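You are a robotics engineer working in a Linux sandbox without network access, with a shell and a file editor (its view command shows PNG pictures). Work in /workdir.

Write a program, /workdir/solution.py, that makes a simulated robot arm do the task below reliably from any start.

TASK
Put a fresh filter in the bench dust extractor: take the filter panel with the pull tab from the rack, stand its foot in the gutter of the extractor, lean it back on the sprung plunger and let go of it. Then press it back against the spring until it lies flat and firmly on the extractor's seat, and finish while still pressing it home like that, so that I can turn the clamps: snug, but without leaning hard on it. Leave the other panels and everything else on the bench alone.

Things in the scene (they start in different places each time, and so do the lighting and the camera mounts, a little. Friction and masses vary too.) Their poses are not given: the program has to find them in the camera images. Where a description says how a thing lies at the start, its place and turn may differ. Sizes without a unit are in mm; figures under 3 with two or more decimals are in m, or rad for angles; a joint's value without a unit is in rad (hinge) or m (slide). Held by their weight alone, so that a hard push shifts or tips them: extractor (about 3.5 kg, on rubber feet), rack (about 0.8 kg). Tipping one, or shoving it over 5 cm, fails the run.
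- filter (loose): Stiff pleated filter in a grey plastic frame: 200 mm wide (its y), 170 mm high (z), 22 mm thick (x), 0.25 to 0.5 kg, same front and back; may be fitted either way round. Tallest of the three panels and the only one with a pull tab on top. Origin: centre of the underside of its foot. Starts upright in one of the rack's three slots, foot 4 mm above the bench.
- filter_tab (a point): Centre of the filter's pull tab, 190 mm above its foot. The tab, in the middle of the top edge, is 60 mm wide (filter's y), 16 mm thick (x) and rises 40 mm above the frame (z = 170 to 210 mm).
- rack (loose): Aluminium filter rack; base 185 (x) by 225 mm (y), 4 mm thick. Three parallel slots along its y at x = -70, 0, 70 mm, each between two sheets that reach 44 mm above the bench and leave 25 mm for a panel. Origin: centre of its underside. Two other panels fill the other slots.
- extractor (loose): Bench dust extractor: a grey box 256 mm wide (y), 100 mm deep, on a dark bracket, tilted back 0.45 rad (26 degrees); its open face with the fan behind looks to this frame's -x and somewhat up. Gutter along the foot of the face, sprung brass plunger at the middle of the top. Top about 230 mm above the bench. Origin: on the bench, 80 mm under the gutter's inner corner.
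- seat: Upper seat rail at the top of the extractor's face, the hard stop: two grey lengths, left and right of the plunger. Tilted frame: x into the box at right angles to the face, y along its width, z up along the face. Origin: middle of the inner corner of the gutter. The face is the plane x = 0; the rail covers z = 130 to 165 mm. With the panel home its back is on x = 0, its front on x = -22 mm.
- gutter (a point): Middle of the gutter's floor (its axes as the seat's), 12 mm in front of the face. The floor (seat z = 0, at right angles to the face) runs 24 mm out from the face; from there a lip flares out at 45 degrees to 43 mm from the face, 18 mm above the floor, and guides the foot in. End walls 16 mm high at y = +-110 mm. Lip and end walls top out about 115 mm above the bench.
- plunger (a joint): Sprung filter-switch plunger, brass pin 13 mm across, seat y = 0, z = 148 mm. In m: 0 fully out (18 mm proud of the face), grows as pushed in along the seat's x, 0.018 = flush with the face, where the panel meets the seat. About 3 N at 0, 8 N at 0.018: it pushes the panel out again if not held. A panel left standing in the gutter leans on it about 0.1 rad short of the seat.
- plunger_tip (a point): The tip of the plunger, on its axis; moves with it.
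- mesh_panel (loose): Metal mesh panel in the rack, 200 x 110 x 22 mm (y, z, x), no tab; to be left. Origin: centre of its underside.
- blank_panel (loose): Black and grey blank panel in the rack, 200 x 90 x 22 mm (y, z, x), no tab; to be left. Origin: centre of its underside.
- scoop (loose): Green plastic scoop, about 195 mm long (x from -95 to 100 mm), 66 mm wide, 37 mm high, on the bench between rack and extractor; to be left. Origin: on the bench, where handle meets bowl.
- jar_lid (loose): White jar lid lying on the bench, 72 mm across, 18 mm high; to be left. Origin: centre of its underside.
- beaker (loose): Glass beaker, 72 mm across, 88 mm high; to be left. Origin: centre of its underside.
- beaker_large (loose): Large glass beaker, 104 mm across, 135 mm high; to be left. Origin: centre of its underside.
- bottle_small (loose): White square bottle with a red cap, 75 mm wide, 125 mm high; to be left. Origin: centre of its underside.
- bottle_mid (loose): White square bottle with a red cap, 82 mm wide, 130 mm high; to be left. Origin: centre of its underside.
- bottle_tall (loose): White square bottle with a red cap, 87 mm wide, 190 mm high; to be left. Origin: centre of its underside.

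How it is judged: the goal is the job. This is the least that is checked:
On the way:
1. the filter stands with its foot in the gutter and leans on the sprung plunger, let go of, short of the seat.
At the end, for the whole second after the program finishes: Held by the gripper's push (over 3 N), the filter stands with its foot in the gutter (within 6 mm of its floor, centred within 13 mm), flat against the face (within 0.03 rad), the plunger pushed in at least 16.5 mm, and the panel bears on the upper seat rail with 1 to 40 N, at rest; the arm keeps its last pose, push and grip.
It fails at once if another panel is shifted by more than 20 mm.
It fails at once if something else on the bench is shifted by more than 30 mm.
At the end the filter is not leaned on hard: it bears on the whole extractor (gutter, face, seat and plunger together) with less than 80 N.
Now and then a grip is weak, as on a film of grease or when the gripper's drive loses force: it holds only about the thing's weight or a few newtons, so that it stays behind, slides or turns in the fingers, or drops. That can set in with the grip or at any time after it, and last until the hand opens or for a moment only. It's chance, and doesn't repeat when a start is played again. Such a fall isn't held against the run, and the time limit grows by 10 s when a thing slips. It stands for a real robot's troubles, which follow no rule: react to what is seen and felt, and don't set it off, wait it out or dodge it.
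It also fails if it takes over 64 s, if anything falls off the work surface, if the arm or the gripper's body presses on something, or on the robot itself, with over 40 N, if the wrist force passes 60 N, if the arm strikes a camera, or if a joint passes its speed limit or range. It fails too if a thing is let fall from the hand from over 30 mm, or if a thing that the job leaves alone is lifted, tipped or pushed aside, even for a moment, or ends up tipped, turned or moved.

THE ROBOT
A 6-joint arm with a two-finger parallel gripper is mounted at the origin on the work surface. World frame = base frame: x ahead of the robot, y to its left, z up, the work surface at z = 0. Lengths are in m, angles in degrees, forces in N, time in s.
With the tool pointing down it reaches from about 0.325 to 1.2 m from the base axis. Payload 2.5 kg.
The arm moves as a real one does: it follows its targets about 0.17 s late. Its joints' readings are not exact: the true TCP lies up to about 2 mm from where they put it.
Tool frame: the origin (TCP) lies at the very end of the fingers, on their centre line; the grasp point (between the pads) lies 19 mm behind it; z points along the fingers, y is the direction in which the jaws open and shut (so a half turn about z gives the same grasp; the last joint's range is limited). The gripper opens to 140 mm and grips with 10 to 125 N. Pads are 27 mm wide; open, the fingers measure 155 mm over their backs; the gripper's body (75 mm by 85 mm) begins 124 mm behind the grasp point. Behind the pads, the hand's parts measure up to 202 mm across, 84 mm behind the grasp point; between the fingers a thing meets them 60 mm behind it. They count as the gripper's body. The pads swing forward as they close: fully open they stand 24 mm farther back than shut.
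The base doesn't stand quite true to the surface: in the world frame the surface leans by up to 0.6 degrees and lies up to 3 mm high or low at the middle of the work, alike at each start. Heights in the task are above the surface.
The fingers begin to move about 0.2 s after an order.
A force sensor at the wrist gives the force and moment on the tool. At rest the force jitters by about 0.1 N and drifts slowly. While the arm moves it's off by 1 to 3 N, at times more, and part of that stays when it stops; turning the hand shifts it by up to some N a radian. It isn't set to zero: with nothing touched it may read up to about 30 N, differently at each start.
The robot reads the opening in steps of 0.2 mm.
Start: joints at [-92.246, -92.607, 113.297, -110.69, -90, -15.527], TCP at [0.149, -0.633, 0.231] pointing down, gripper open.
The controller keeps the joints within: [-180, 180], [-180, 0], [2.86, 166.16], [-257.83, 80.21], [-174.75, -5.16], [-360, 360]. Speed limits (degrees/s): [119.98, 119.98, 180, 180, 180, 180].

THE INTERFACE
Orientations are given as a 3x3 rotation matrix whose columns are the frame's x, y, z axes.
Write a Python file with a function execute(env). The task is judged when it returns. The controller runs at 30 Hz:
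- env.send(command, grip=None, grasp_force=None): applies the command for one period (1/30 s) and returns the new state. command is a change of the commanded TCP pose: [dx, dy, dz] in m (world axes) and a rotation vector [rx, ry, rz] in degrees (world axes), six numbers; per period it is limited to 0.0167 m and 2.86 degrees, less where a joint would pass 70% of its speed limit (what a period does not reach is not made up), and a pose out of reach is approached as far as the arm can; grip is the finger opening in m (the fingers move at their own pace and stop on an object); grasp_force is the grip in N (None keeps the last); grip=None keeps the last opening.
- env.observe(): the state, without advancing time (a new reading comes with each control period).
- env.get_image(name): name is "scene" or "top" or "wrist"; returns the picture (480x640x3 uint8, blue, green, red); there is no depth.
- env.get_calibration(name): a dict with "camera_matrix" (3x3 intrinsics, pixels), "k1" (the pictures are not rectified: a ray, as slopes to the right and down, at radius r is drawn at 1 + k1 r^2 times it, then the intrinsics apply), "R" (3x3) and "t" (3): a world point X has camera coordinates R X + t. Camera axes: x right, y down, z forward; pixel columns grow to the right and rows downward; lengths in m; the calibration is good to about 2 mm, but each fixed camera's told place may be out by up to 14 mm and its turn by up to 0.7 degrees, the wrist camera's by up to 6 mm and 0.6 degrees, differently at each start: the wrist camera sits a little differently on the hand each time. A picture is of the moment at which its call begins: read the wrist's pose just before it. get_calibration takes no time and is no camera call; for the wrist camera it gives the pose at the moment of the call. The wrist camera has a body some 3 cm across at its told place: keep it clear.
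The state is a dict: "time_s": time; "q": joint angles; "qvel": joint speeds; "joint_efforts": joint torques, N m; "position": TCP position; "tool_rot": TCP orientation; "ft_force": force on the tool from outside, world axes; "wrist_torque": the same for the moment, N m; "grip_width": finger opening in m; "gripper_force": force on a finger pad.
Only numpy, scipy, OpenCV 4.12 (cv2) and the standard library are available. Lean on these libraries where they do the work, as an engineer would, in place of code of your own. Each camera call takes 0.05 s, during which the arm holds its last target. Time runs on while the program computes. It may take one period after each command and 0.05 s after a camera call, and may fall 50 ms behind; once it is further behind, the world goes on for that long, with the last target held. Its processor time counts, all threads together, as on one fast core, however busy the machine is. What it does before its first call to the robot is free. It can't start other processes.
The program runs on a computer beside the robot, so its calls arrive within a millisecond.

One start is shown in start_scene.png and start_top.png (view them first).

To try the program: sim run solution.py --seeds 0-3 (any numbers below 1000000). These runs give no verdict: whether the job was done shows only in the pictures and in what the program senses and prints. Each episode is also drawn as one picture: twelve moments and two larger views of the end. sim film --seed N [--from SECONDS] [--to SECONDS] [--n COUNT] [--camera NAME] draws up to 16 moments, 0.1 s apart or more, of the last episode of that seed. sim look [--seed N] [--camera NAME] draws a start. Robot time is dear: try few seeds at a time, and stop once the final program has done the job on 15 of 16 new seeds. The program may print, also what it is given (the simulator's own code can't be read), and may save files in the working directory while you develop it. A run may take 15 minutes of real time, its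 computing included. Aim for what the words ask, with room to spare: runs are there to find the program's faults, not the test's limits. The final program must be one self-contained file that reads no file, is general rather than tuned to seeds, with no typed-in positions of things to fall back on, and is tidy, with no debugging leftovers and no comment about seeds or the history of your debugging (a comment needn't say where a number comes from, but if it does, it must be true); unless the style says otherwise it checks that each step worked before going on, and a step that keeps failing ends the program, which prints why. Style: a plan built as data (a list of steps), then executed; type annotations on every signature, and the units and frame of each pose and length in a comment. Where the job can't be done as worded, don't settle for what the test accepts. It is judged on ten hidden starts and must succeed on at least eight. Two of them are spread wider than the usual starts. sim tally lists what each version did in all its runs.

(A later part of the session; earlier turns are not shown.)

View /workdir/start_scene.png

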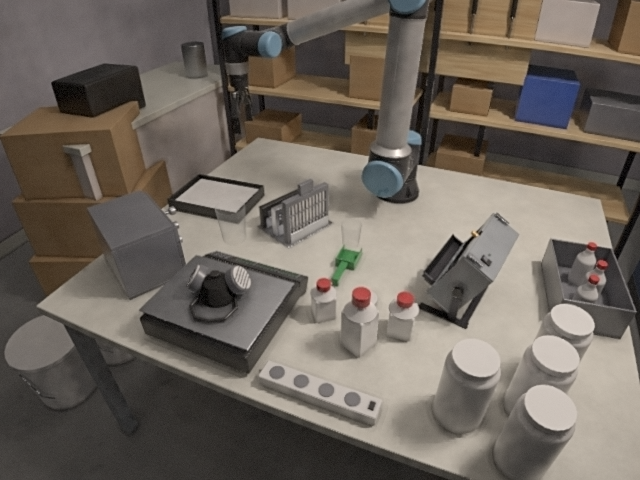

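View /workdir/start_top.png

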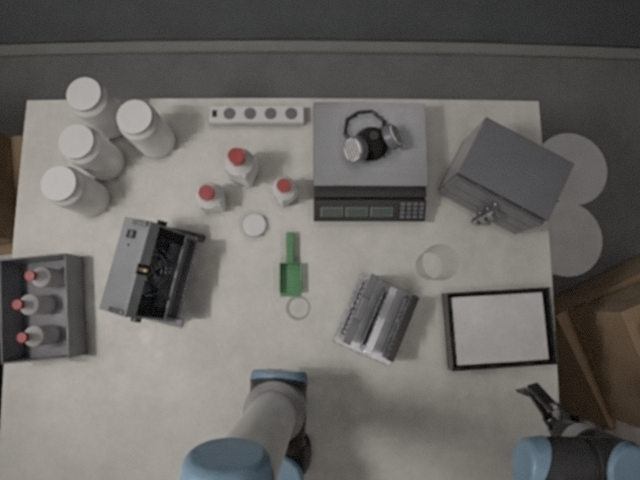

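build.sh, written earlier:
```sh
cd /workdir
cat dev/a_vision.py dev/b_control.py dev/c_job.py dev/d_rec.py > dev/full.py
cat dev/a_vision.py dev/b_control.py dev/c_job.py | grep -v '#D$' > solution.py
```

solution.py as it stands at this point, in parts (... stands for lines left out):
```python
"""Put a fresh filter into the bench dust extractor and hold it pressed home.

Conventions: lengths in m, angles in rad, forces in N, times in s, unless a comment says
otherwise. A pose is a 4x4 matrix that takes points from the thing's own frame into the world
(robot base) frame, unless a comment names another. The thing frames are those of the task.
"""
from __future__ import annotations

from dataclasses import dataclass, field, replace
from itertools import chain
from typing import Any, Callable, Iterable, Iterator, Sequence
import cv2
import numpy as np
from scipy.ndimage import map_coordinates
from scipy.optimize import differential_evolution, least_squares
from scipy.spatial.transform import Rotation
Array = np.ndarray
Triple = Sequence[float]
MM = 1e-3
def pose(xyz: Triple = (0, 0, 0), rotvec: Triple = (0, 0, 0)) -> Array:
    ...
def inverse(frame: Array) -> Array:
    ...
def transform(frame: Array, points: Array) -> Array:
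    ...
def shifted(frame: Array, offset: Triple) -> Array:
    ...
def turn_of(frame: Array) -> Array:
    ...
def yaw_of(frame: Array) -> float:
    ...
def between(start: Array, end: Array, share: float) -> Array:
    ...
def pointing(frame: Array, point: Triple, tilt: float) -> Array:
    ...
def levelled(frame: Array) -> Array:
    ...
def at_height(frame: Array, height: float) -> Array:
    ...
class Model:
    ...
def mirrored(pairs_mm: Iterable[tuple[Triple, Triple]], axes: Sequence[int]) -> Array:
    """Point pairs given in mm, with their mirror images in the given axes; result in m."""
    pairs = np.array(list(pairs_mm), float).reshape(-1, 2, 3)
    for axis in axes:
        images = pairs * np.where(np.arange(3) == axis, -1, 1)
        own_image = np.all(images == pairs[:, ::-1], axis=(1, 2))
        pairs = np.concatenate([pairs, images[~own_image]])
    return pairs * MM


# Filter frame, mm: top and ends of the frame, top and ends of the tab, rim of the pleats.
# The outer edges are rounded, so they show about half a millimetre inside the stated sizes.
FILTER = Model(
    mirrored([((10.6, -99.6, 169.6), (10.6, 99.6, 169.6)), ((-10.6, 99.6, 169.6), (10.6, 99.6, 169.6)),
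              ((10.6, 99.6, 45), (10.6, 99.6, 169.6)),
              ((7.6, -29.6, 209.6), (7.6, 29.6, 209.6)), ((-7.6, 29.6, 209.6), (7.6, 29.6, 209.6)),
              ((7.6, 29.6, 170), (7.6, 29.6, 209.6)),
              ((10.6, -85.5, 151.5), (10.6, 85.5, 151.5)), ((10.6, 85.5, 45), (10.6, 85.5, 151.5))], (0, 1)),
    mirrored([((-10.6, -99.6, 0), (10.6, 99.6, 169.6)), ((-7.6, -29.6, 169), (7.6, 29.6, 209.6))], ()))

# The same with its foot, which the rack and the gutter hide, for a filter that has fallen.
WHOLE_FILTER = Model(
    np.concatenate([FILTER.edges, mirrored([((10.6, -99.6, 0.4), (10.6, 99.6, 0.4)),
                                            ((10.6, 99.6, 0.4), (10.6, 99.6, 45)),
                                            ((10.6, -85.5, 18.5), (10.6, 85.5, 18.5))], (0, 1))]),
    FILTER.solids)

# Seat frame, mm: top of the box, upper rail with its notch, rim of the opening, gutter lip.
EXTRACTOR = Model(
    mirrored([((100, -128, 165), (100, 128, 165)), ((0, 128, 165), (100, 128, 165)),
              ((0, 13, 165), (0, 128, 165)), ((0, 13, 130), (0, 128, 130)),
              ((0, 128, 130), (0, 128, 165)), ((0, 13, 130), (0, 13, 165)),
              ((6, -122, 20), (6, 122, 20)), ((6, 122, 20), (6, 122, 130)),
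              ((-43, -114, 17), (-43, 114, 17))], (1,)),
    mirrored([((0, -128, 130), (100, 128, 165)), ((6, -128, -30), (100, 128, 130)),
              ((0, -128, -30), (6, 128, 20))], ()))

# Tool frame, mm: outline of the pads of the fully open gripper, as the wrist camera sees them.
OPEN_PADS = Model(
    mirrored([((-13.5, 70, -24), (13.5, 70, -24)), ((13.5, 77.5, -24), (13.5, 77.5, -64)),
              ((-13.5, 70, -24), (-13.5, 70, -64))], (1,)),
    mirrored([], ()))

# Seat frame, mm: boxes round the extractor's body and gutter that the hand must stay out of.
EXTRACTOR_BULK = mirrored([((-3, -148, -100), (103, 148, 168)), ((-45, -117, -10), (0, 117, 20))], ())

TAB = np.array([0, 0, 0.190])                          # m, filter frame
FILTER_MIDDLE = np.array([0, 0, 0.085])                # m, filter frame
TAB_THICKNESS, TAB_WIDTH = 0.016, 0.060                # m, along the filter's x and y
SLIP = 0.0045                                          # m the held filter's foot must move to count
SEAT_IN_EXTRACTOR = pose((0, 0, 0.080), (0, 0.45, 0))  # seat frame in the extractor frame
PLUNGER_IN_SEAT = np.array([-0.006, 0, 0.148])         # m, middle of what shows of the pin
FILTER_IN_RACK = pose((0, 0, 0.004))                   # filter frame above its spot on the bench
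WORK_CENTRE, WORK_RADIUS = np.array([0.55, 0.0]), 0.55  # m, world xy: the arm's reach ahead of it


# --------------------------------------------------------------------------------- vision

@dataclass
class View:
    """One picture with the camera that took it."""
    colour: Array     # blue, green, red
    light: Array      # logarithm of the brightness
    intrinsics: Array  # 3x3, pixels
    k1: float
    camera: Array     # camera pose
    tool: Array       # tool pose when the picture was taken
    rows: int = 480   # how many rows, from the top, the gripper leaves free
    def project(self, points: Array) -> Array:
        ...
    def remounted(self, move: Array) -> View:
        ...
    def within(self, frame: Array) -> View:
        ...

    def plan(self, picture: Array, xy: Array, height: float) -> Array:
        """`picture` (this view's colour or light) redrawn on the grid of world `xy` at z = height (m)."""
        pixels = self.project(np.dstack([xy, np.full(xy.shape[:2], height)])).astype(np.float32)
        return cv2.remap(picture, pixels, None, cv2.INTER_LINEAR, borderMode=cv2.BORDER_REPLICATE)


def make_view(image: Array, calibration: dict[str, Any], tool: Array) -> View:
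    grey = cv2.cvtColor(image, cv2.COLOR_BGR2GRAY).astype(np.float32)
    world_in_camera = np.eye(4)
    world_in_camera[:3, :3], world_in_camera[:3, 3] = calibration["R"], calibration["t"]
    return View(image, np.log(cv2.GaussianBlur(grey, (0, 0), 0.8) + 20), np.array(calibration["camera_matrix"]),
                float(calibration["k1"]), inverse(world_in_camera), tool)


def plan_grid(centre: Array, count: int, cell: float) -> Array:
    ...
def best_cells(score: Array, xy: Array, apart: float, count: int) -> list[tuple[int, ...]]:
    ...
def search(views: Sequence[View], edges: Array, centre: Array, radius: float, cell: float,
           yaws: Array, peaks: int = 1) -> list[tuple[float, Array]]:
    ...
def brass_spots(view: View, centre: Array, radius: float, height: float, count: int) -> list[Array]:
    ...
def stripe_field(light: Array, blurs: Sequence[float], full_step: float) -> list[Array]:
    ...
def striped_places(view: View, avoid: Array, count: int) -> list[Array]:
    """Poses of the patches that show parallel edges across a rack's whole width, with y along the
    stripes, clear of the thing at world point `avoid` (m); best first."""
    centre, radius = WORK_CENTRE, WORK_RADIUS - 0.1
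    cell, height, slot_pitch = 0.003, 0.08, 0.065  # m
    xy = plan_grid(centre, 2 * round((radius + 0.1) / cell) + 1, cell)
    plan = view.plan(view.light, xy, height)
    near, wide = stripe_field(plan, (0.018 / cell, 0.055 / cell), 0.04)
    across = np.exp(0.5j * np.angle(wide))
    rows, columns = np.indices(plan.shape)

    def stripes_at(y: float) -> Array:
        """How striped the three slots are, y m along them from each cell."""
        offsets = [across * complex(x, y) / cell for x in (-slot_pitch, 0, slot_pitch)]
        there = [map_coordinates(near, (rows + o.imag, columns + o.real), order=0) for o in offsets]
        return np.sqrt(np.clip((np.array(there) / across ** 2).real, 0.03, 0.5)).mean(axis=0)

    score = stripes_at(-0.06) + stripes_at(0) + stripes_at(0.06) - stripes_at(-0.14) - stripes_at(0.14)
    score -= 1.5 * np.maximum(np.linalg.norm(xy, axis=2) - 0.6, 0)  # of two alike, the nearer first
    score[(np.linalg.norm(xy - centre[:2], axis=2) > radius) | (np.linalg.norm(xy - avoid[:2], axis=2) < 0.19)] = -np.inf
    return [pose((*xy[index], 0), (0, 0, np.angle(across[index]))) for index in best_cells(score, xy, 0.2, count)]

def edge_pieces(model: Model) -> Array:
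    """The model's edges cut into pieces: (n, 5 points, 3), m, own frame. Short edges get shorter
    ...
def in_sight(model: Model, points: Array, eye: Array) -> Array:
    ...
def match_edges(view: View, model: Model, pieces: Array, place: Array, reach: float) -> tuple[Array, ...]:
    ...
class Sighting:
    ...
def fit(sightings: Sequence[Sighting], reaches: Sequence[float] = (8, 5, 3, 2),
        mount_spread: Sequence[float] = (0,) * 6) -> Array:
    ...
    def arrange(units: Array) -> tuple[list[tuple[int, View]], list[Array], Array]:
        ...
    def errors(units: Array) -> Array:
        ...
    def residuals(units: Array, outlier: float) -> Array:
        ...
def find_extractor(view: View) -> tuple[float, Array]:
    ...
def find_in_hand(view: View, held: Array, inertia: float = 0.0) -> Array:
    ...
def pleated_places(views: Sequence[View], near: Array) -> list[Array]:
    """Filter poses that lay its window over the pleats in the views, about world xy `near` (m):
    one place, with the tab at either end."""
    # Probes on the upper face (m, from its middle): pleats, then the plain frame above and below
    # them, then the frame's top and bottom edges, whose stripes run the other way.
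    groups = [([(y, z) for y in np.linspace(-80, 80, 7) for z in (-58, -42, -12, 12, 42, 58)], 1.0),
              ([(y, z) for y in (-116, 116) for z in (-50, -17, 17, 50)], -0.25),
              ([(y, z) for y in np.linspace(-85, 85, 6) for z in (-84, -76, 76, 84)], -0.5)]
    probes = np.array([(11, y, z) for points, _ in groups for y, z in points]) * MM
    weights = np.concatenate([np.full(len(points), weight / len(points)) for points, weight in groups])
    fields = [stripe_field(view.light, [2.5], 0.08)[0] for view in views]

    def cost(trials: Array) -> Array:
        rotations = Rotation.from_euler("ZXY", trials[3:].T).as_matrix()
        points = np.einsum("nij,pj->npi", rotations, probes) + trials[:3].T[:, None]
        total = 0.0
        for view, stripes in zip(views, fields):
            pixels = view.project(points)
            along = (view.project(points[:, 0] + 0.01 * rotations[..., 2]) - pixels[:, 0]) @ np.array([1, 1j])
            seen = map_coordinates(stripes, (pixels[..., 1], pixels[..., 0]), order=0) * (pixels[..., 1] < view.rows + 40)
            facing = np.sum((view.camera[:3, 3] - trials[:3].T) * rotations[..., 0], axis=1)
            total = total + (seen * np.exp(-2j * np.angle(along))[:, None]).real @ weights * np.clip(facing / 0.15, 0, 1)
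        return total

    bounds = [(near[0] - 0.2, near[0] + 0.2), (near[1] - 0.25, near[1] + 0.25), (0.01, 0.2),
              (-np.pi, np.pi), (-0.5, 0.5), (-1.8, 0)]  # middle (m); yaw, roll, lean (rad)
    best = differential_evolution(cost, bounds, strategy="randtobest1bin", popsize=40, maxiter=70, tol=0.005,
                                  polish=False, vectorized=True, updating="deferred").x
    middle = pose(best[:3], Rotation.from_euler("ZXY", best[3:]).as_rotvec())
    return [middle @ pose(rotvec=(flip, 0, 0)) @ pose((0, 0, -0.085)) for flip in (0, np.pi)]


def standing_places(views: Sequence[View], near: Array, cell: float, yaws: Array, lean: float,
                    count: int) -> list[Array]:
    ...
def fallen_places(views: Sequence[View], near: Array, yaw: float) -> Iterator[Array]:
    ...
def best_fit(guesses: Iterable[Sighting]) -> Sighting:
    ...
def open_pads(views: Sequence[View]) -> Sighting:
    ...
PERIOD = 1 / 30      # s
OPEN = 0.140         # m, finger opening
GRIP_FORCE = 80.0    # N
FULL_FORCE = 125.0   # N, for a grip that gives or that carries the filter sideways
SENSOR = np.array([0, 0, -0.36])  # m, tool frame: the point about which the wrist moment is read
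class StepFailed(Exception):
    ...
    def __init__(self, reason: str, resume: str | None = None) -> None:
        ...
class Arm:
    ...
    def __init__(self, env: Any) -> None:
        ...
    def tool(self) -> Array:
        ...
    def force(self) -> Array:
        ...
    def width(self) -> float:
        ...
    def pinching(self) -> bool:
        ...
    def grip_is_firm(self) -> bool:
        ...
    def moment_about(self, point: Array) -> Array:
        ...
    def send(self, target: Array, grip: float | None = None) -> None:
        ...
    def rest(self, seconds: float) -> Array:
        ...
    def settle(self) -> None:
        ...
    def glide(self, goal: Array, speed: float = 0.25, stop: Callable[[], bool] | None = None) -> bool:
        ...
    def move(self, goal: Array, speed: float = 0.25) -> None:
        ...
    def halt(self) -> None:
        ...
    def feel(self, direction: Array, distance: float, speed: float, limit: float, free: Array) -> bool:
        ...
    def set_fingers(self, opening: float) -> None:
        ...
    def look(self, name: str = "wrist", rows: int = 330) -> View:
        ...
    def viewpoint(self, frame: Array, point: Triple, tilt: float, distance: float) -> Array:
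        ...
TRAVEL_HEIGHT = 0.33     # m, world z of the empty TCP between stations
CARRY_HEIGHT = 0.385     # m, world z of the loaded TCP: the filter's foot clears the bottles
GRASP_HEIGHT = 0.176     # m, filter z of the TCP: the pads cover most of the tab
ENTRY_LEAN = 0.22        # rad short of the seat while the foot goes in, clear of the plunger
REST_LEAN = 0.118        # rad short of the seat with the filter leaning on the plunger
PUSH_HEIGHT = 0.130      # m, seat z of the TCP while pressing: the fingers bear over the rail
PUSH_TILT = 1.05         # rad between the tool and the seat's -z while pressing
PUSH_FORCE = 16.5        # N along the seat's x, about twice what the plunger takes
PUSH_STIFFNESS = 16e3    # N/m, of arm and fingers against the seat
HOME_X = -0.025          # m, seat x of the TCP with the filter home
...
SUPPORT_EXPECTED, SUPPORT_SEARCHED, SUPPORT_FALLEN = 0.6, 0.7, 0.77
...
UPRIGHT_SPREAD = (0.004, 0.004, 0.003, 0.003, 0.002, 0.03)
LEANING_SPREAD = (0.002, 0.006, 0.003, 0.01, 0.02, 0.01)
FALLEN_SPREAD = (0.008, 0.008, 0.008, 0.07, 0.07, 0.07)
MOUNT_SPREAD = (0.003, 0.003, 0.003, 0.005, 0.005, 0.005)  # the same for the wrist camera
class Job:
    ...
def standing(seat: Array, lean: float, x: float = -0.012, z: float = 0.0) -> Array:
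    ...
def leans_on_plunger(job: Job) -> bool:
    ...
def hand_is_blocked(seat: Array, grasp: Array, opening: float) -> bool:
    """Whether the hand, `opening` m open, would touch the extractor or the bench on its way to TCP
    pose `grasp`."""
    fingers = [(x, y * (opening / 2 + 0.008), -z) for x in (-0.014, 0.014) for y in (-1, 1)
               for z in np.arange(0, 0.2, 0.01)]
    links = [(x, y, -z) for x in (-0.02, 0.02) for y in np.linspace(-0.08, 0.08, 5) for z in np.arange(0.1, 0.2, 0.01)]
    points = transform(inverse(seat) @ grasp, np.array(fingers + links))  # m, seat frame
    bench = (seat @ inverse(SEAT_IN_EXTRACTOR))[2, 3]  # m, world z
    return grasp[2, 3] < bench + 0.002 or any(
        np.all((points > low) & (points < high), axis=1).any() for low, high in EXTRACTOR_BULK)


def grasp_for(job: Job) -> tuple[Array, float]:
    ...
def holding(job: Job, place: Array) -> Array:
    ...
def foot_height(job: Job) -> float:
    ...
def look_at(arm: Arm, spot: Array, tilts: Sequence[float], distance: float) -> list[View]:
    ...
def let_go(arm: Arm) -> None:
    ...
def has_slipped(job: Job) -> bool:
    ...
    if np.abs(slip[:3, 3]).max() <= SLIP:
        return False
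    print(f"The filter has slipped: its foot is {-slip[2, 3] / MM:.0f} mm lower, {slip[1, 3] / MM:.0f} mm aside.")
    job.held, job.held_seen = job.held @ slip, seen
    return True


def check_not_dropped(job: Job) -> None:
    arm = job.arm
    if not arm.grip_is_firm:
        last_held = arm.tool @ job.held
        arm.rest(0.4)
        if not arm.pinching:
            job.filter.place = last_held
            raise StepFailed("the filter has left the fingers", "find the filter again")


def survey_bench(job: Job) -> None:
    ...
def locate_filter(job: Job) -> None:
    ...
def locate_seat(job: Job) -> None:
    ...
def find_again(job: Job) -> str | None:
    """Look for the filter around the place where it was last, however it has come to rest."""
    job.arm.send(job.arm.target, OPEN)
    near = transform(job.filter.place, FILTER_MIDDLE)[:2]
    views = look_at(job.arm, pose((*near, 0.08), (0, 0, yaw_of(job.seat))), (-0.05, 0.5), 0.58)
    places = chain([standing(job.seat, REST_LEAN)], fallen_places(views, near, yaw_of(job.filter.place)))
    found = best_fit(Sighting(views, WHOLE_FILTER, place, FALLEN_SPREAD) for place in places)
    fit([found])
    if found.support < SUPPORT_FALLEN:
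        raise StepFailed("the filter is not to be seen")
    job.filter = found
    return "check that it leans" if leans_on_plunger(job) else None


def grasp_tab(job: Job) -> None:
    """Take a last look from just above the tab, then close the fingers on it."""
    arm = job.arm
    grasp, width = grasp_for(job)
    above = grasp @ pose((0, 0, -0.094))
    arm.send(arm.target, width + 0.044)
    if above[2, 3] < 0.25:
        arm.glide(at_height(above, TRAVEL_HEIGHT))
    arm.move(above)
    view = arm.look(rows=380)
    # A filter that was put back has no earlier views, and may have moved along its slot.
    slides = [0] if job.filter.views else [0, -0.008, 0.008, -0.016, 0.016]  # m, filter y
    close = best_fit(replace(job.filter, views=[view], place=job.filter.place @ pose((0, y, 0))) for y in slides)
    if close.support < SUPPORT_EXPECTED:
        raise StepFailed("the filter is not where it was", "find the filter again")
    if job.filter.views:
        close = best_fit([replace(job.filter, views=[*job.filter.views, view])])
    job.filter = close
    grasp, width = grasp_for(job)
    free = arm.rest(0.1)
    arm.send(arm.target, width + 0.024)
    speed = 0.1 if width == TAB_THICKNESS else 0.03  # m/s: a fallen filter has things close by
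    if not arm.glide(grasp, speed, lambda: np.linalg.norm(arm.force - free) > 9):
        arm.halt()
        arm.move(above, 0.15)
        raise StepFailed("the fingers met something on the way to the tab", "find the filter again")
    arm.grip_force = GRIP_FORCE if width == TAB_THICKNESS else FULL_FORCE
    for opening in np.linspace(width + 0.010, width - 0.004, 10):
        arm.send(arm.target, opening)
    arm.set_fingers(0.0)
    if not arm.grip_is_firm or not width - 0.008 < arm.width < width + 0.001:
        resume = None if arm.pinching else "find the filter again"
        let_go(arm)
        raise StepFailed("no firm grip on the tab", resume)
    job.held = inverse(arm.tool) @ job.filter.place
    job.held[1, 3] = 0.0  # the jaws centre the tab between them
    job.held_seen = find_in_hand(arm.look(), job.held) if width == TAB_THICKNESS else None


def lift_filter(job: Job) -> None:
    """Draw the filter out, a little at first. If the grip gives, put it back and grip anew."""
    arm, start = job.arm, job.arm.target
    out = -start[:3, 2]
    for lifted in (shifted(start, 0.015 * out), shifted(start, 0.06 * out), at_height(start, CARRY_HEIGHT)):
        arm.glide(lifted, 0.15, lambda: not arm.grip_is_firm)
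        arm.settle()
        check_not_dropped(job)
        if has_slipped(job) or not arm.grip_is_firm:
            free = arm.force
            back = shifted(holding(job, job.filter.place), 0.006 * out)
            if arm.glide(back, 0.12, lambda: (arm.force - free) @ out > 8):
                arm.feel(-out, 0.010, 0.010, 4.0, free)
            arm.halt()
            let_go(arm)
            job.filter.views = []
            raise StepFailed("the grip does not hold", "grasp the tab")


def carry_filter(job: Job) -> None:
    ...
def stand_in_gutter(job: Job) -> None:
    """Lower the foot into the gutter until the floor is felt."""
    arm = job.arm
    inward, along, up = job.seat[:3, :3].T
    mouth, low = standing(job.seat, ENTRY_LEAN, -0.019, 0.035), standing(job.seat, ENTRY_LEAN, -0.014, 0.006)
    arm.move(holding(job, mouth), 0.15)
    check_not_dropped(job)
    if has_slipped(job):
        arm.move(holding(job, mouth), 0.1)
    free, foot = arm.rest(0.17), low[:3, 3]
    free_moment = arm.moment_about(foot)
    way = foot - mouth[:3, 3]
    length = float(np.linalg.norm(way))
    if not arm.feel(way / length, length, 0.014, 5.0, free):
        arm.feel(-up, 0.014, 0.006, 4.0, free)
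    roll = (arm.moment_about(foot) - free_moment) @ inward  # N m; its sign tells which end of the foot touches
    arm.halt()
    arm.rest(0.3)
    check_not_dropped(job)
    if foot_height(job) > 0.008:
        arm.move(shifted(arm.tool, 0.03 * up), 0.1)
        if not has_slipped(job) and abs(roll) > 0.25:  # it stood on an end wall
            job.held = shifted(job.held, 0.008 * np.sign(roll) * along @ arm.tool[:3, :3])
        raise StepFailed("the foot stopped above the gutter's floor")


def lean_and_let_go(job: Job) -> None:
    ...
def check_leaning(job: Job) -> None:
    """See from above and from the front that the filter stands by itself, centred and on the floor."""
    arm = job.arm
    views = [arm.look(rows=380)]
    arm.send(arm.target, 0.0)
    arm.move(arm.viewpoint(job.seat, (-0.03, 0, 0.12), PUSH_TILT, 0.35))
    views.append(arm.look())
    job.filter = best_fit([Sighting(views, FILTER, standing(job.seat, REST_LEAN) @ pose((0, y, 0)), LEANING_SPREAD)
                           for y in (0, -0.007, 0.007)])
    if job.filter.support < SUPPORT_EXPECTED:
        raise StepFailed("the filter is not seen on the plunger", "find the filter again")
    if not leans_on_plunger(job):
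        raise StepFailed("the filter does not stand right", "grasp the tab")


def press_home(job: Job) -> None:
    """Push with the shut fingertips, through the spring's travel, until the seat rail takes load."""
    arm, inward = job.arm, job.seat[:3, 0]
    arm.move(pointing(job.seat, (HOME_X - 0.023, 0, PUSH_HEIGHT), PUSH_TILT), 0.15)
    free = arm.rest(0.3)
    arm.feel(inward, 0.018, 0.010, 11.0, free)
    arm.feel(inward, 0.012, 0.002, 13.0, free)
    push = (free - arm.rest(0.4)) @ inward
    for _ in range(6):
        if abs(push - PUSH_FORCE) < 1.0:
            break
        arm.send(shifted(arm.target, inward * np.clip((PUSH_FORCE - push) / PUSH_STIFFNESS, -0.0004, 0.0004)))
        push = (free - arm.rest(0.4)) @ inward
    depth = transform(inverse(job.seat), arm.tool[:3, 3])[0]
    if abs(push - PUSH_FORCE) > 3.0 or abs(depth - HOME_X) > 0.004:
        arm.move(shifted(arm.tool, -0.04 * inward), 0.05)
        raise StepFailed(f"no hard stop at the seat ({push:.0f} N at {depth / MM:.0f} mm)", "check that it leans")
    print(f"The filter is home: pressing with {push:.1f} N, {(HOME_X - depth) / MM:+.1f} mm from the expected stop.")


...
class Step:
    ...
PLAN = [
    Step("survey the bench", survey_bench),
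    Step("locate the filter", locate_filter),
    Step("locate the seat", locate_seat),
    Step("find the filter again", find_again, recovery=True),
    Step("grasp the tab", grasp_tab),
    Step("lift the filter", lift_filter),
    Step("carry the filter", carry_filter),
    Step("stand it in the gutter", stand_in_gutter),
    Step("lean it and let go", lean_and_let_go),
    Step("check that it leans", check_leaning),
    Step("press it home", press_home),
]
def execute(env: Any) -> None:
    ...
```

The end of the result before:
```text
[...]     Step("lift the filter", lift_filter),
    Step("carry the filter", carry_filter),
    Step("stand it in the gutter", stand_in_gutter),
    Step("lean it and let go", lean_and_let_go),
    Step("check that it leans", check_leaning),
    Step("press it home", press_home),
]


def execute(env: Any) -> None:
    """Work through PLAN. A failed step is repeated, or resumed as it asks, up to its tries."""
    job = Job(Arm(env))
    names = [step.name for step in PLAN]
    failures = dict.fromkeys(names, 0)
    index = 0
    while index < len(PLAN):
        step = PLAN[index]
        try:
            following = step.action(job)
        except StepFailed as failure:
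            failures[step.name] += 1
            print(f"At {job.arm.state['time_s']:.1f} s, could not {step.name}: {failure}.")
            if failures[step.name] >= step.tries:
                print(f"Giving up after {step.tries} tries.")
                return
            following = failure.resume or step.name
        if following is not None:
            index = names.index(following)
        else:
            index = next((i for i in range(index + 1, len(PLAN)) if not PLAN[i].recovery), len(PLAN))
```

```bash
cd /workdir; cat > dev/k.py <<'E'
import pickle,glob,numpy as np
d=[.1807,0,0,.17415,.11985,.11655];a=[0,-.6127,-.57155,0,0,0];al=[np.pi/2,0,0,np.pi/2,-np.pi/2,0]
def fk(q):
    T=np.diag([-1,-1,1,1.]);o=[]
    for i in range(6):
        c,s,ca,sa=np.cos(q[i]),np.sin(q[i]),np.cos(al[i]),np.sin(al[i]);T=T@np.array([[c,-s*ca,s*sa,a[i]*c],[s,c*ca,-c*sa,a[i]*s],[0,sa,ca,d[i]],[0,0,0,1]]);o.append(T[:3,3])
    return o
for f in sorted(glob.glob('data/r*.pkl'))[:14]:
    S=[s for s,_,_ in pickle.load(open(f,'rb'))['st']][::5];W=np.array([fk(np.radians(s['q']))[4] for s in S]);q=np.array([s['q'] for s in S])
    print(((W[-1]-S[-1]['position'])@S[-1]['tool_rot']).round(3),np.hypot(W[:,0],W[:,1]).min().round(3),q.min(0).round(),q.max(0).round())
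E
python3 dev/k.py
```

```text
[ 0.    0.   -0.36] 0.432 [ -92. -118.   99. -124. -107.  -47.] [ 24. -88. 135. -83. -55.  42.]
[ 0.    0.   -0.36] 0.427 [ -92. -119.  106. -111. -108.  -49.] [ 20. -93. 134. -80. -59.  18.]
[ 0.001  0.    -0.36 ] 0.355 [ -92. -128.  106. -117. -107.  -40.] [ 15. -93. 139. -71. -58.  30.]
[ 0.    0.   -0.36] 0.427 [ -92. -119.  102. -115. -107.  -41.] [ 18. -92. 134. -85. -56.  34.]
[ 0.    0.   -0.36] 0.473 [ -92. -114.   97. -116. -109.  -55.] [ 31. -86. 126. -83. -57.  16.]
[ 0.001  0.    -0.36 ] 0.372 [ -92. -125.  106. -115. -107.  -38.] [ 14. -93. 138. -74. -58.  29.]
[ 0.001  0.    -0.36 ] 0.38 [ -92. -124.  106. -114. -107.  -51.] [ 24. -93. 137. -78. -57.  32.]
[ 0.    0.   -0.36] 0.449 [ -92. -116.   98. -116. -108.  -58.] [ 13. -87. 130. -82. -56.  26.]
[ 0.    0.   -0.36] 0.367 [ -92. -126.  101. -112. -106.  -75.] [ 37. -93. 138. -81. -56.  38.]
[ 0.   -0.   -0.36] 0.529 [ -92. -108.  104. -116. -106.  -51.] [ 10. -93. 122. -84. -60.  13.]
[ 0.   -0.   -0.36] 0.419 [ -92. -120.   99. -116. -105.  -56.] [  8. -91. 126. -82. -61.  17.]
[ 0.   -0.   -0.36] 0.403 [ -92. -122.  104. -116. -107.  -41.] [ 22. -93. 125. -75. -65.  13.]
[ 0.    0.   -0.36] 0.507 [ -92. -110.  104. -119. -106.  -51.] [ 15. -93. 126. -84. -59.  24.]
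[ 0.    0.   -0.36] 0.427 [ -92. -119.  106. -113. -106.  -52.] [  1. -93. 133. -74. -68.  -8.]
```

```bash
cd /workdir; python3 - <<'E'
def sub(s,a,b):
    assert a in s,a
    return s.replace(a,b)
s=open('dev/a_vision.py').read()
s=sub(s,'''    # Probes on the upper face (m, from its middle): pleats, then the plain frame above and below
    # them, then the frame's top and bottom edges, whose stripes run the other way.
''','''    # Probes (mm, y and z from the middle of the upper face) and their weights: pleats are wanted
    # in the window, but neither beside the filter nor on its top and bottom bars.
''')
s=sub(s,'''            seen = map_coordinates(stripes, (pixels[..., 1], pixels[..., 0]), order=0) * (pixels[..., 1] < view.rows + 40)
''','''            seen = map_coordinates(stripes, (pixels[..., 1], pixels[..., 0]), order=0)
            seen = seen * np.exp(-2j * np.angle(along))[:, None] * (pixels[..., 1] < view.rows + 40)
''')
s=sub(s,"total + (seen * np.exp(-2j * np.angle(along))[:, None]).real @ weights","total + seen.real @ weights")
s=sub(s,'''    score[(np.linalg.norm(xy - centre[:2], axis=2) > radius) | (np.linalg.norm(xy - avoid[:2], axis=2) < 0.19)] = -np.inf
''','''    score[np.linalg.norm(xy - centre, axis=2) > radius] = -np.inf
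    score[np.linalg.norm(xy - avoid[:2], axis=2) < 0.19] = -np.inf
''')
s=sub(s,"0.2, count)]\n\ndef edge_pieces","0.2, count)]\n\n\ndef edge_pieces")
s=sub(s,'''    colour: Array     # blue, green, red
    light: Array      # logarithm of the brightness
    intrinsics: Array  # 3x3, pixels
    k1: float
    camera: Array     # camera pose
    tool: Array       # tool pose when the picture was taken
    rows: int = 480   # how''','''    colour: Array      # blue, green, red
    light: Array       # logarithm of the brightness
    intrinsics: Array  # 3x3, pixels
    k1: float          # radial distortion
    camera: Array      # camera pose
    tool: Array        # TCP pose when the picture was taken
    rows: int = 480    # how''')
s=sub(s,"otherwise. A pose is","otherwise. Bare lengths in a step are in m too. A pose is".replace(" Bare lengths in a step are in m too.",""))
s=sub(s,"def make_view(image: Array, calibration: dict[str, Any], tool: Array) -> View:\n","def make_view(image: Array, calibration: dict[str, Any], tool: Array) -> View:\n    \"\"\"View from a camera's picture and calibration, taken with the TCP at pose `tool`.\"\"\"\n")
s=sub(s,"# m, middle of what shows of the pin","# m, seat frame: middle of what shows of the pin")
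s=sub(s,"# m the held filter's foot must move to count","# m, tool frame: least foot shift taken as a slip")
open('dev/a_vision.py','w').write(s)
s=open('dev/c_job.py').read()
s=sub(s,'''lambda: (arm.force - free) @ out > 8):
''','''lambda: (arm.force - free) @ out > 8 or not arm.pinching):
''')
s=sub(s,"    fingers = [(x, y * (opening","    # Points (m, tool frame) that the fingers and their links pass through.\n    fingers = [(x, y * (opening")
s=sub(s,"def check_not_dropped(job: Job) -> None:\n","def check_not_dropped(job: Job) -> None:\n    \"\"\"If the grip is not firm, see whether the fingers close on nothing.\"\"\"\n")
s=sub(s,"    mouth, low = standing","    # Filter poses with the foot above the gutter's walls, and just short of its floor.\n    mouth, low = standing")
s=sub(s,"    above = grasp @ pose((0, 0, -0.094))","    above = grasp @ pose((0, 0, -0.094))  # TCP pose, drawn back along the tool")
s=sub(s,"    depth = transform(inverse(job.seat), arm.tool[:3, 3])[0]","    depth = transform(inverse(job.seat), arm.tool[:3, 3])[0]  # m, seat x of the TCP")
s=sub(s,"    near = transform(job.filter.place, FILTER_MIDDLE)[:2]","    near = transform(job.filter.place, FILTER_MIDDLE)[:2]  # m, world xy")
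s=sub(s,'''    job.filter = best_fit([Sighting(views, FILTER, standing(job.seat, REST_LEAN) @ pose((0, y, 0)), LEANING_SPREAD)
                           for y in (0, -0.007, 0.007)])''','''    job.filter = best_fit(Sighting(views, FILTER, standing(job.seat, REST_LEAN) @ pose((0, y, 0)), LEANING_SPREAD)
                          for y in (0, -0.007, 0.007))  # m, along the gutter''')
s=sub(s,'''"the filter does not stand right", "grasp the tab")
''','''"the filter does not stand right", "grasp the tab")
    x, y, z = transform(inverse(standing(job.seat, REST_LEAN)) @ job.filter.place, TAB) - TAB
    print(f"The filter leans on the plunger, its tab ({x / MM:.1f}, {y / MM:.1f}, {z / MM:.1f}) mm from the ideal.")
''')
open('dev/c_job.py','w').write(s)
E
sh dev/build.sh; awk 'length>120{print FNR": "length}' solution.py; sim run solution.py --seeds 100-103; sim run solution.py --seeds 104-107; sim tally | tail -5
```

```text
seed 100: ran (37.23 s, 1.36 s of it while the program computed)
  peaks (forces smoothed over 0.04 s; joint_speed as a share of its limit): {'wrist_N': 21.12, 'joint_speed': 0.45}
  printed:
    The filter leans on the plunger, its tab (1.2, -0.0, -1.5) mm from the ideal.
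    The filter is home: pressing with 16.8 N, -0.0 mm from the expected stop.
seed 101: ran (38.45 s, 0.75 s of it while the program computed)
  peaks (forces smoothed over 0.04 s; joint_speed as a share of its limit): {'wrist_N': 19.16, 'joint_speed': 0.43}
  printed:
    The filter leans on the plunger, its tab (0.0, -1.6, -0.9) mm from the ideal.
    The filter is home: pressing with 16.2 N, -0.1 mm from the expected stop.
seed 102: ran (37.06 s, 0.62 s of it while the program computed)
  peaks (forces smoothed over 0.04 s; joint_speed as a share of its limit): {'wrist_N': 20.72, 'joint_speed': 0.37}
  printed:
    The filter leans on the plunger, its tab (0.4, -0.8, 0.5) mm from the ideal.
    The filter is home: pressing with 16.5 N, +0.1 mm from the expected stop.
seed 103: ran (37.3 s, 1.13 s of it while the program computed)
  peaks (forces smoothed over 0.04 s; joint_speed as a share of its limit): {'wrist_N': 18.88, 'joint_speed': 0.47}
  printed:
    The filter leans on the plunger, its tab (0.2, -0.9, -0.6) mm from the ideal.
    The filter is home: pressing with 15.6 N, +0.7 mm from the expected stop.
seed 100 drawn, picture: /workdir/pics/film_35_100.png
seed 101 drawn, picture: /workdir/pics/film_35_101.png
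seed 102 drawn, picture: /workdir/pics/film_35_102.png
seed 103 drawn, picture: /workdir/pics/film_35_103.png
4 run
seed 104: ran (39.41 s, 1.51 s of it while the program computed)
  peaks (forces smoothed over 0.04 s; joint_speed as a share of its limit): {'wrist_N': 18.85, 'joint_speed': 0.32}
  printed:
    The filter leans on the plunger, its tab (-0.2, -0.1, 0.6) mm from the ideal.
    The filter is home: pressing with 16.2 N, +0.3 mm from the expected stop.
seed 105: ran (39.59 s, 0.59 s of it while the program computed)
  peaks (forces smoothed over 0.04 s; joint_speed as a share of its limit): {'wrist_N': 19.81, 'joint_speed': 0.4}
  printed:
    The filter leans on the plunger, its tab (0.9, -1.2, -0.7) mm from the ideal.
    The filter is home: pressing with 17.0 N, +0.1 mm from the expected stop.
seed 106: ran (39.9 s, 0.8 s of it while the program computed)
  peaks (forces smoothed over 0.04 s; joint_speed as a share of its limit): {'wrist_N': 19.22, 'joint_speed': 0.41}
  printed:
    The filter leans on the plunger, its tab (0.8, -0.5, -1.4) mm from the ideal.
    The filter is home: pressing with 16.4 N, +0.0 mm from the expected stop.
seed 107: ran (39.69 s, 0.79 s of it while the program computed)
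  peaks (forces smoothed over 0.04 s; joint_speed as a share of its limit): {'wrist_N': 18.73, 'joint_speed': 0.35}
  printed:
    The filter leans on the plunger, its tab (0.6, 0.8, -1.0) mm from the ideal.
    The filter is home: pressing with 15.7 N, +0.4 mm from the expected stop.
seed 104 drawn, picture: /workdir/pics/film_39_104.png
seed 105 drawn, picture: /workdir/pics/film_39_105.png
seed 106 drawn, picture: /workdir/pics/film_39_106.png
seed 107 drawn, picture: /workdir/pics/film_39_107.png
4 run
version 21, dev/drop_15_stand.py: 1 runs, on seeds 15; peak wrist force 21 N, highest fall 12 mm, largest shift of a thing to be left alone 0 mm
version 22, dev/aside.py: 1 runs, on seeds 14; peak wrist force 20 N, highest fall 2 mm, largest shift of a thing to be left alone 0 mm
version 23, dev/drop_8_stand.py: 1 runs, on seeds 8; peak wrist force 32 N, highest fall 103 mm, largest shift of a thing to be left alone 65 mm
version 24, dev/drop_7_carry.py: 1 runs, on seeds 7; peak wrist force 10 N, highest fall 129 mm, largest shift of a thing to be left alone 61 mm
version 25, solution.py as it stands: 8 runs, on seeds 100-107; peak wrist force 21 N, highest fall 0 mm, largest shift of a thing to be left alone 0 mm
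```

```bash
cd /workdir; sim run solution.py --seeds 108-111 | grep -v drawn; sim run solution.py --seeds 112-115 | grep -v drawn; sim tally; python3 - <<'E'
import cv2,glob,numpy as np
im=[cv2.resize(cv2.imread(glob.glob(f'/workdir/pics/film_*_{s}.png')[0])[675:,:],None,fx=.42,fy=.42,interpolation=cv2.INTER_AREA) for s in range(100,116)]
cv2.imwrite('/workdir/m.png',np.vstack([np.hstack(im[i:i+4]) for i in range(0,16,4)]))
E
```

View /workdir/m.png

```text
seed 108: ran (38.04 s, 0.68 s of it while the program computed)
  peaks (forces smoothed over 0.04 s; joint_speed as a share of its limit): {'wrist_N': 20.31, 'joint_speed': 0.44}
  printed:
    The filter leans on the plunger, its tab (1.0, -0.2, -0.9) mm from the ideal.
    The filter is home: pressing with 16.2 N, +0.4 mm from the expected stop.
seed 109: ran (38.06 s, 0.82 s of it while the program computed)
  peaks (forces smoothed over 0.04 s; joint_speed as a share of its limit): {'wrist_N': 19.65, 'joint_speed': 0.36}
  printed:
    The filter leans on the plunger, its tab (0.3, -0.0, 0.0) mm from the ideal.
    The filter is home: pressing with 16.6 N, +0.2 mm from the expected stop.
seed 110: ran (38.93 s, 0.66 s of it while the program computed)
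  peaks (forces smoothed over 0.04 s; joint_speed as a share of its limit): {'wrist_N': 19.09, 'joint_speed': 0.43}
  printed:
    The filter leans on the plunger, its tab (0.3, 0.1, 0.1) mm from the ideal.
    The filter is home: pressing with 16.4 N, +0.0 mm from the expected stop.
seed 111: ran (38.48 s, 0.64 s of it while the program computed)
  peaks (forces smoothed over 0.04 s; joint_speed as a share of its limit): {'wrist_N': 18.7, 'joint_speed': 0.37}
  printed:
    The filter leans on the plunger, its tab (-0.2, -0.5, -0.2) mm from the ideal.
    The filter is home: pressing with 15.8 N, +0.6 mm from the expected stop.
4 run
seed 112: ran (37.77 s, 0.87 s of it while the program computed)
  peaks (forces smoothed over 0.04 s; joint_speed as a share of its limit): {'wrist_N': 18.65, 'joint_speed': 0.42}
  printed:
    The filter leans on the plunger, its tab (0.7, -1.0, -0.7) mm from the ideal.
    The filter is home: pressing with 16.1 N, +0.3 mm from the expected stop.
seed 113: ran (38.88 s, 1.07 s of it while the program computed)
  peaks (forces smoothed over 0.04 s; joint_speed as a share of its limit): {'wrist_N': 18.67, 'joint_speed': 0.41}
  printed:
    The filter leans on the plunger, its tab (0.7, -2.0, -0.2) mm from the ideal.
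    The filter is home: pressing with 15.9 N, -0.3 mm from the expected stop.
seed 114: ran (39.97 s, 1.17 s of it while the program computed)
  peaks (forces smoothed over 0.04 s; joint_speed as a share of its limit): {'wrist_N': 18.45, 'joint_speed': 0.4}
  printed:
    The filter leans on the plunger, its tab (0.8, -0.3, -0.4) mm from the ideal.
    The filter is home: pressing with 15.6 N, +0.4 mm from the expected stop.
seed 115: ran (40.75 s, 0.95 s of it while the program computed)
  peaks (forces smoothed over 0.04 s; joint_speed as a share of its limit): {'wrist_N': 20.13, 'joint_speed': 0.41}
  printed:
    The filter leans on the plunger, its tab (0.1, -0.6, -2.1) mm from the ideal.
    The filter is home: pressing with 16.1 N, +1.1 mm from the expected stop.
4 run
versions 1-13: 20 runs
version 14, dev/drop_9_lift.py: 1 runs, on seeds 9; peak wrist force 20 N, highest fall 4 mm, largest shift of a thing to be left alone 0 mm
version 15, dev/drop_5_lift.py: 1 runs, on seeds 5; peak wrist force 19 N, highest fall 152 mm, largest shift of a thing to be left alone 0 mm
version 16, dev/drop_6_carry.py: 1 runs, on seeds 6; peak wrist force 19 N, highest fall 60 mm, largest shift of a thing to be left alone 22 mm
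version 17, dev/drop_7_carry.py: 1 runs, on seeds 7; peak wrist force 6 N, highest fall 145 mm, largest shift of a thing to be left alone 59 mm
version 18, dev/aside.py: 1 runs, on seeds 14; peak wrist force 7 N, highest fall 0 mm, largest shift of a thing to be left alone 0 mm
version 19, dev/full.py: 1 runs, on seeds 25; peak wrist force 19 N, highest fall 0 mm, largest shift of a thing to be left alone 0 mm
version 20, dev/drop_8_stand.py: 1 runs, on seeds 8; peak wrist force 7 N, highest fall 97 mm, largest shift of a thing to be left alone 65 mm
version 21, dev/drop_15_stand.py: 1 runs, on seeds 15; peak wrist force 21 N, highest fall 12 mm, largest shift of a thing to be left alone 0 mm
version 22, dev/aside.py: 1 runs, on seeds 14; peak wrist force 20 N, highest fall 2 mm, largest shift of a thing to be left alone 0 mm
version 23, dev/drop_8_stand.py: 1 runs, on seeds 8; peak wrist force 32 N, highest fall 103 mm, largest shift of a thing to be left alone 65 mm
version 24, dev/drop_7_carry.py: 1 runs, on seeds 7; peak wrist force 10 N, highest fall 129 mm, largest shift of a thing to be left alone 61 mm
version 25, solution.py as it stands: 16 runs, on seeds 100-115; peak wrist force 21 N, highest fall 0 mm, largest shift of a thing to be left alone 0 mm
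```

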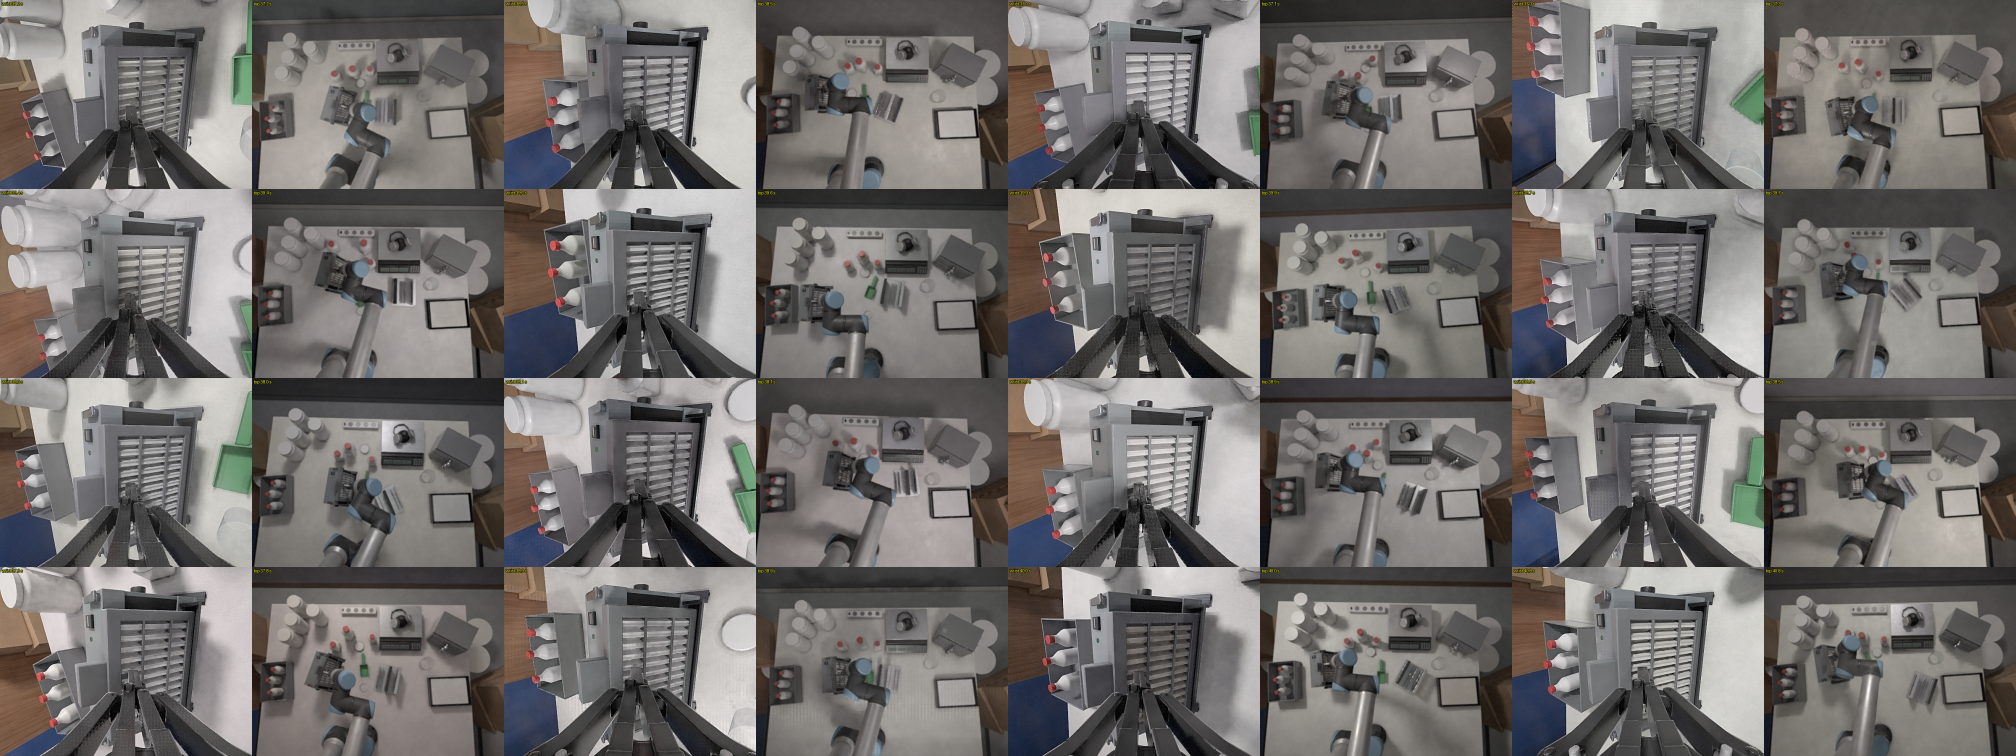

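```bash
cd /workdir; cat > dev/t9.py <<'E'
import sys,pickle,ast;sys.path.insert(0,'.')
from solution import *
np.set_printoptions(precision=1,suppress=True)
L=pickle.load(open('data/r23426319.pkl','rb'));mk=L['mk']
def shot(t): return min(L['im'],key=lambda x:abs(x[1]['time_s']-t))
class Fake:
    def __init__(s,times,size,start):
        s.q=[shot(t) for t in times];s.s=dict(shot(start)[1]);s.size=size;s.weak=1;s.forces=[]
    def observe(s): return s.s
    def get_calibration(s,n): return (s.q[0] if s.q else shot(14.3))[2] if sys._getframe(1).f_code.co_name=='look' else s.cal()
    def cal(s):
        x=shot(14.3);R=x[2]['R']@x[1]['tool_rot']@s.s['tool_rot'].T;e=x[1]['tool_rot'].T@(-x[2]['R'].T@x[2]['t']-x[1]['position'])
        return {'R':R,'t':-R@(s.s['position']+s.s['tool_rot']@e)}
    def get_image(s,n): return (s.q.pop(0) if s.q else shot(14.3))[3]
    def send(s,c,grip=None,grasp_force=None):
        assert np.linalg.norm(c[:3])<=.0167 and np.linalg.norm(c[3:])<=2.86,c
        d=dict(s.s);d['position']=d['position']+c[:3];d['tool_rot']=Rotation.from_rotvec(c[3:],degrees=True).as_matrix()@d['tool_rot'];d['qvel']=np.zeros(6)
        if grip is not None: d['grip_width']=max(grip,s.size-.003)
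        d['gripper_force']=grasp_force*s.weak*(d['grip_width']<s.size);s.forces.append(grasp_force);s.s=d;return d
def job(env,m,spread):
    j=Job(Arm(env),seat=m[2],held=m[3]);j.arm.mount=m[4];j.filter=Sighting([],FILTER,m[5],spread);return j
m=[x for x in mk if x[0]=='grasp the tab'][1];e=Fake([22.5,24.6],.016,22.5);j=job(e,m,UPRIGHT_SPREAD);j.filter.place=m[5]@pose((0,.013,0))
grasp_tab(j);print('regrasp after put-back, guess 13 mm off ->',(inverse(m[5])@j.filter.place)[:3,3]*1000)
j.held_seen=None;e.weak=.4
try: lift_filter(j)
except StepFailed as f: print('weak grip:',f,'->',f.resume,'| commanded force',e.forces[0],e.forces[-1])
m=[x for x in mk if x[0].startswith('find')][0];e=Fake([31.2,32.7,38.9],.060,27.9);j=job(e,m,UPRIGHT_SPREAD)
print('find',find_again(j),j.filter.place[:3,3]*1000,round(j.filter.support,2))
for f in (grasp_tab,lift_filter,carry_filter,stand_in_gutter,lean_and_let_go): f(j);print(f.__name__,'ok')
t=ast.parse(open('solution.py').read())
print('unannotated',[n.name for n in ast.walk(t) if isinstance(n,ast.FunctionDef) and (n.returns is None or any(a.annotation is None and a.arg!='self' for a in n.args.args))])
E
python3 dev/t9.py; grep -n -i "seed\|#D\|open(\|LOG\|MARK(" solution.py; sim tally | tail -1
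```

```text
regrasp after put-back, guess 13 mm off -> [ 0.6  0.7 -0.4]
weak grip: the grip does not hold -> grasp the tab | commanded force 80.0 125.0
find None [408.2 -18.4   6. ] 0.87
grasp_tab ok
lift_filter ok
carry_filter ok
stand_in_gutter ok
lean_and_let_go ok
unannotated []
154:    light: Array       # logarithm of the brightness
187:    return View(image, np.log(cv2.GaussianBlur(grey, (0, 0), 0.8) + 20), np.array(calibration["camera_matrix"]),
249:    spot = cv2.morphologyEx(cv2.GaussianBlur(yellow, (0, 0), 1.2), cv2.MORPH_TOPHAT, np.ones((11, 11), np.uint8))
version 25, solution.py as it stands: 16 runs, on seeds 100-115; peak wrist force 21 N, highest fall 0 mm, largest shift of a thing to be left alone 0 mm
```

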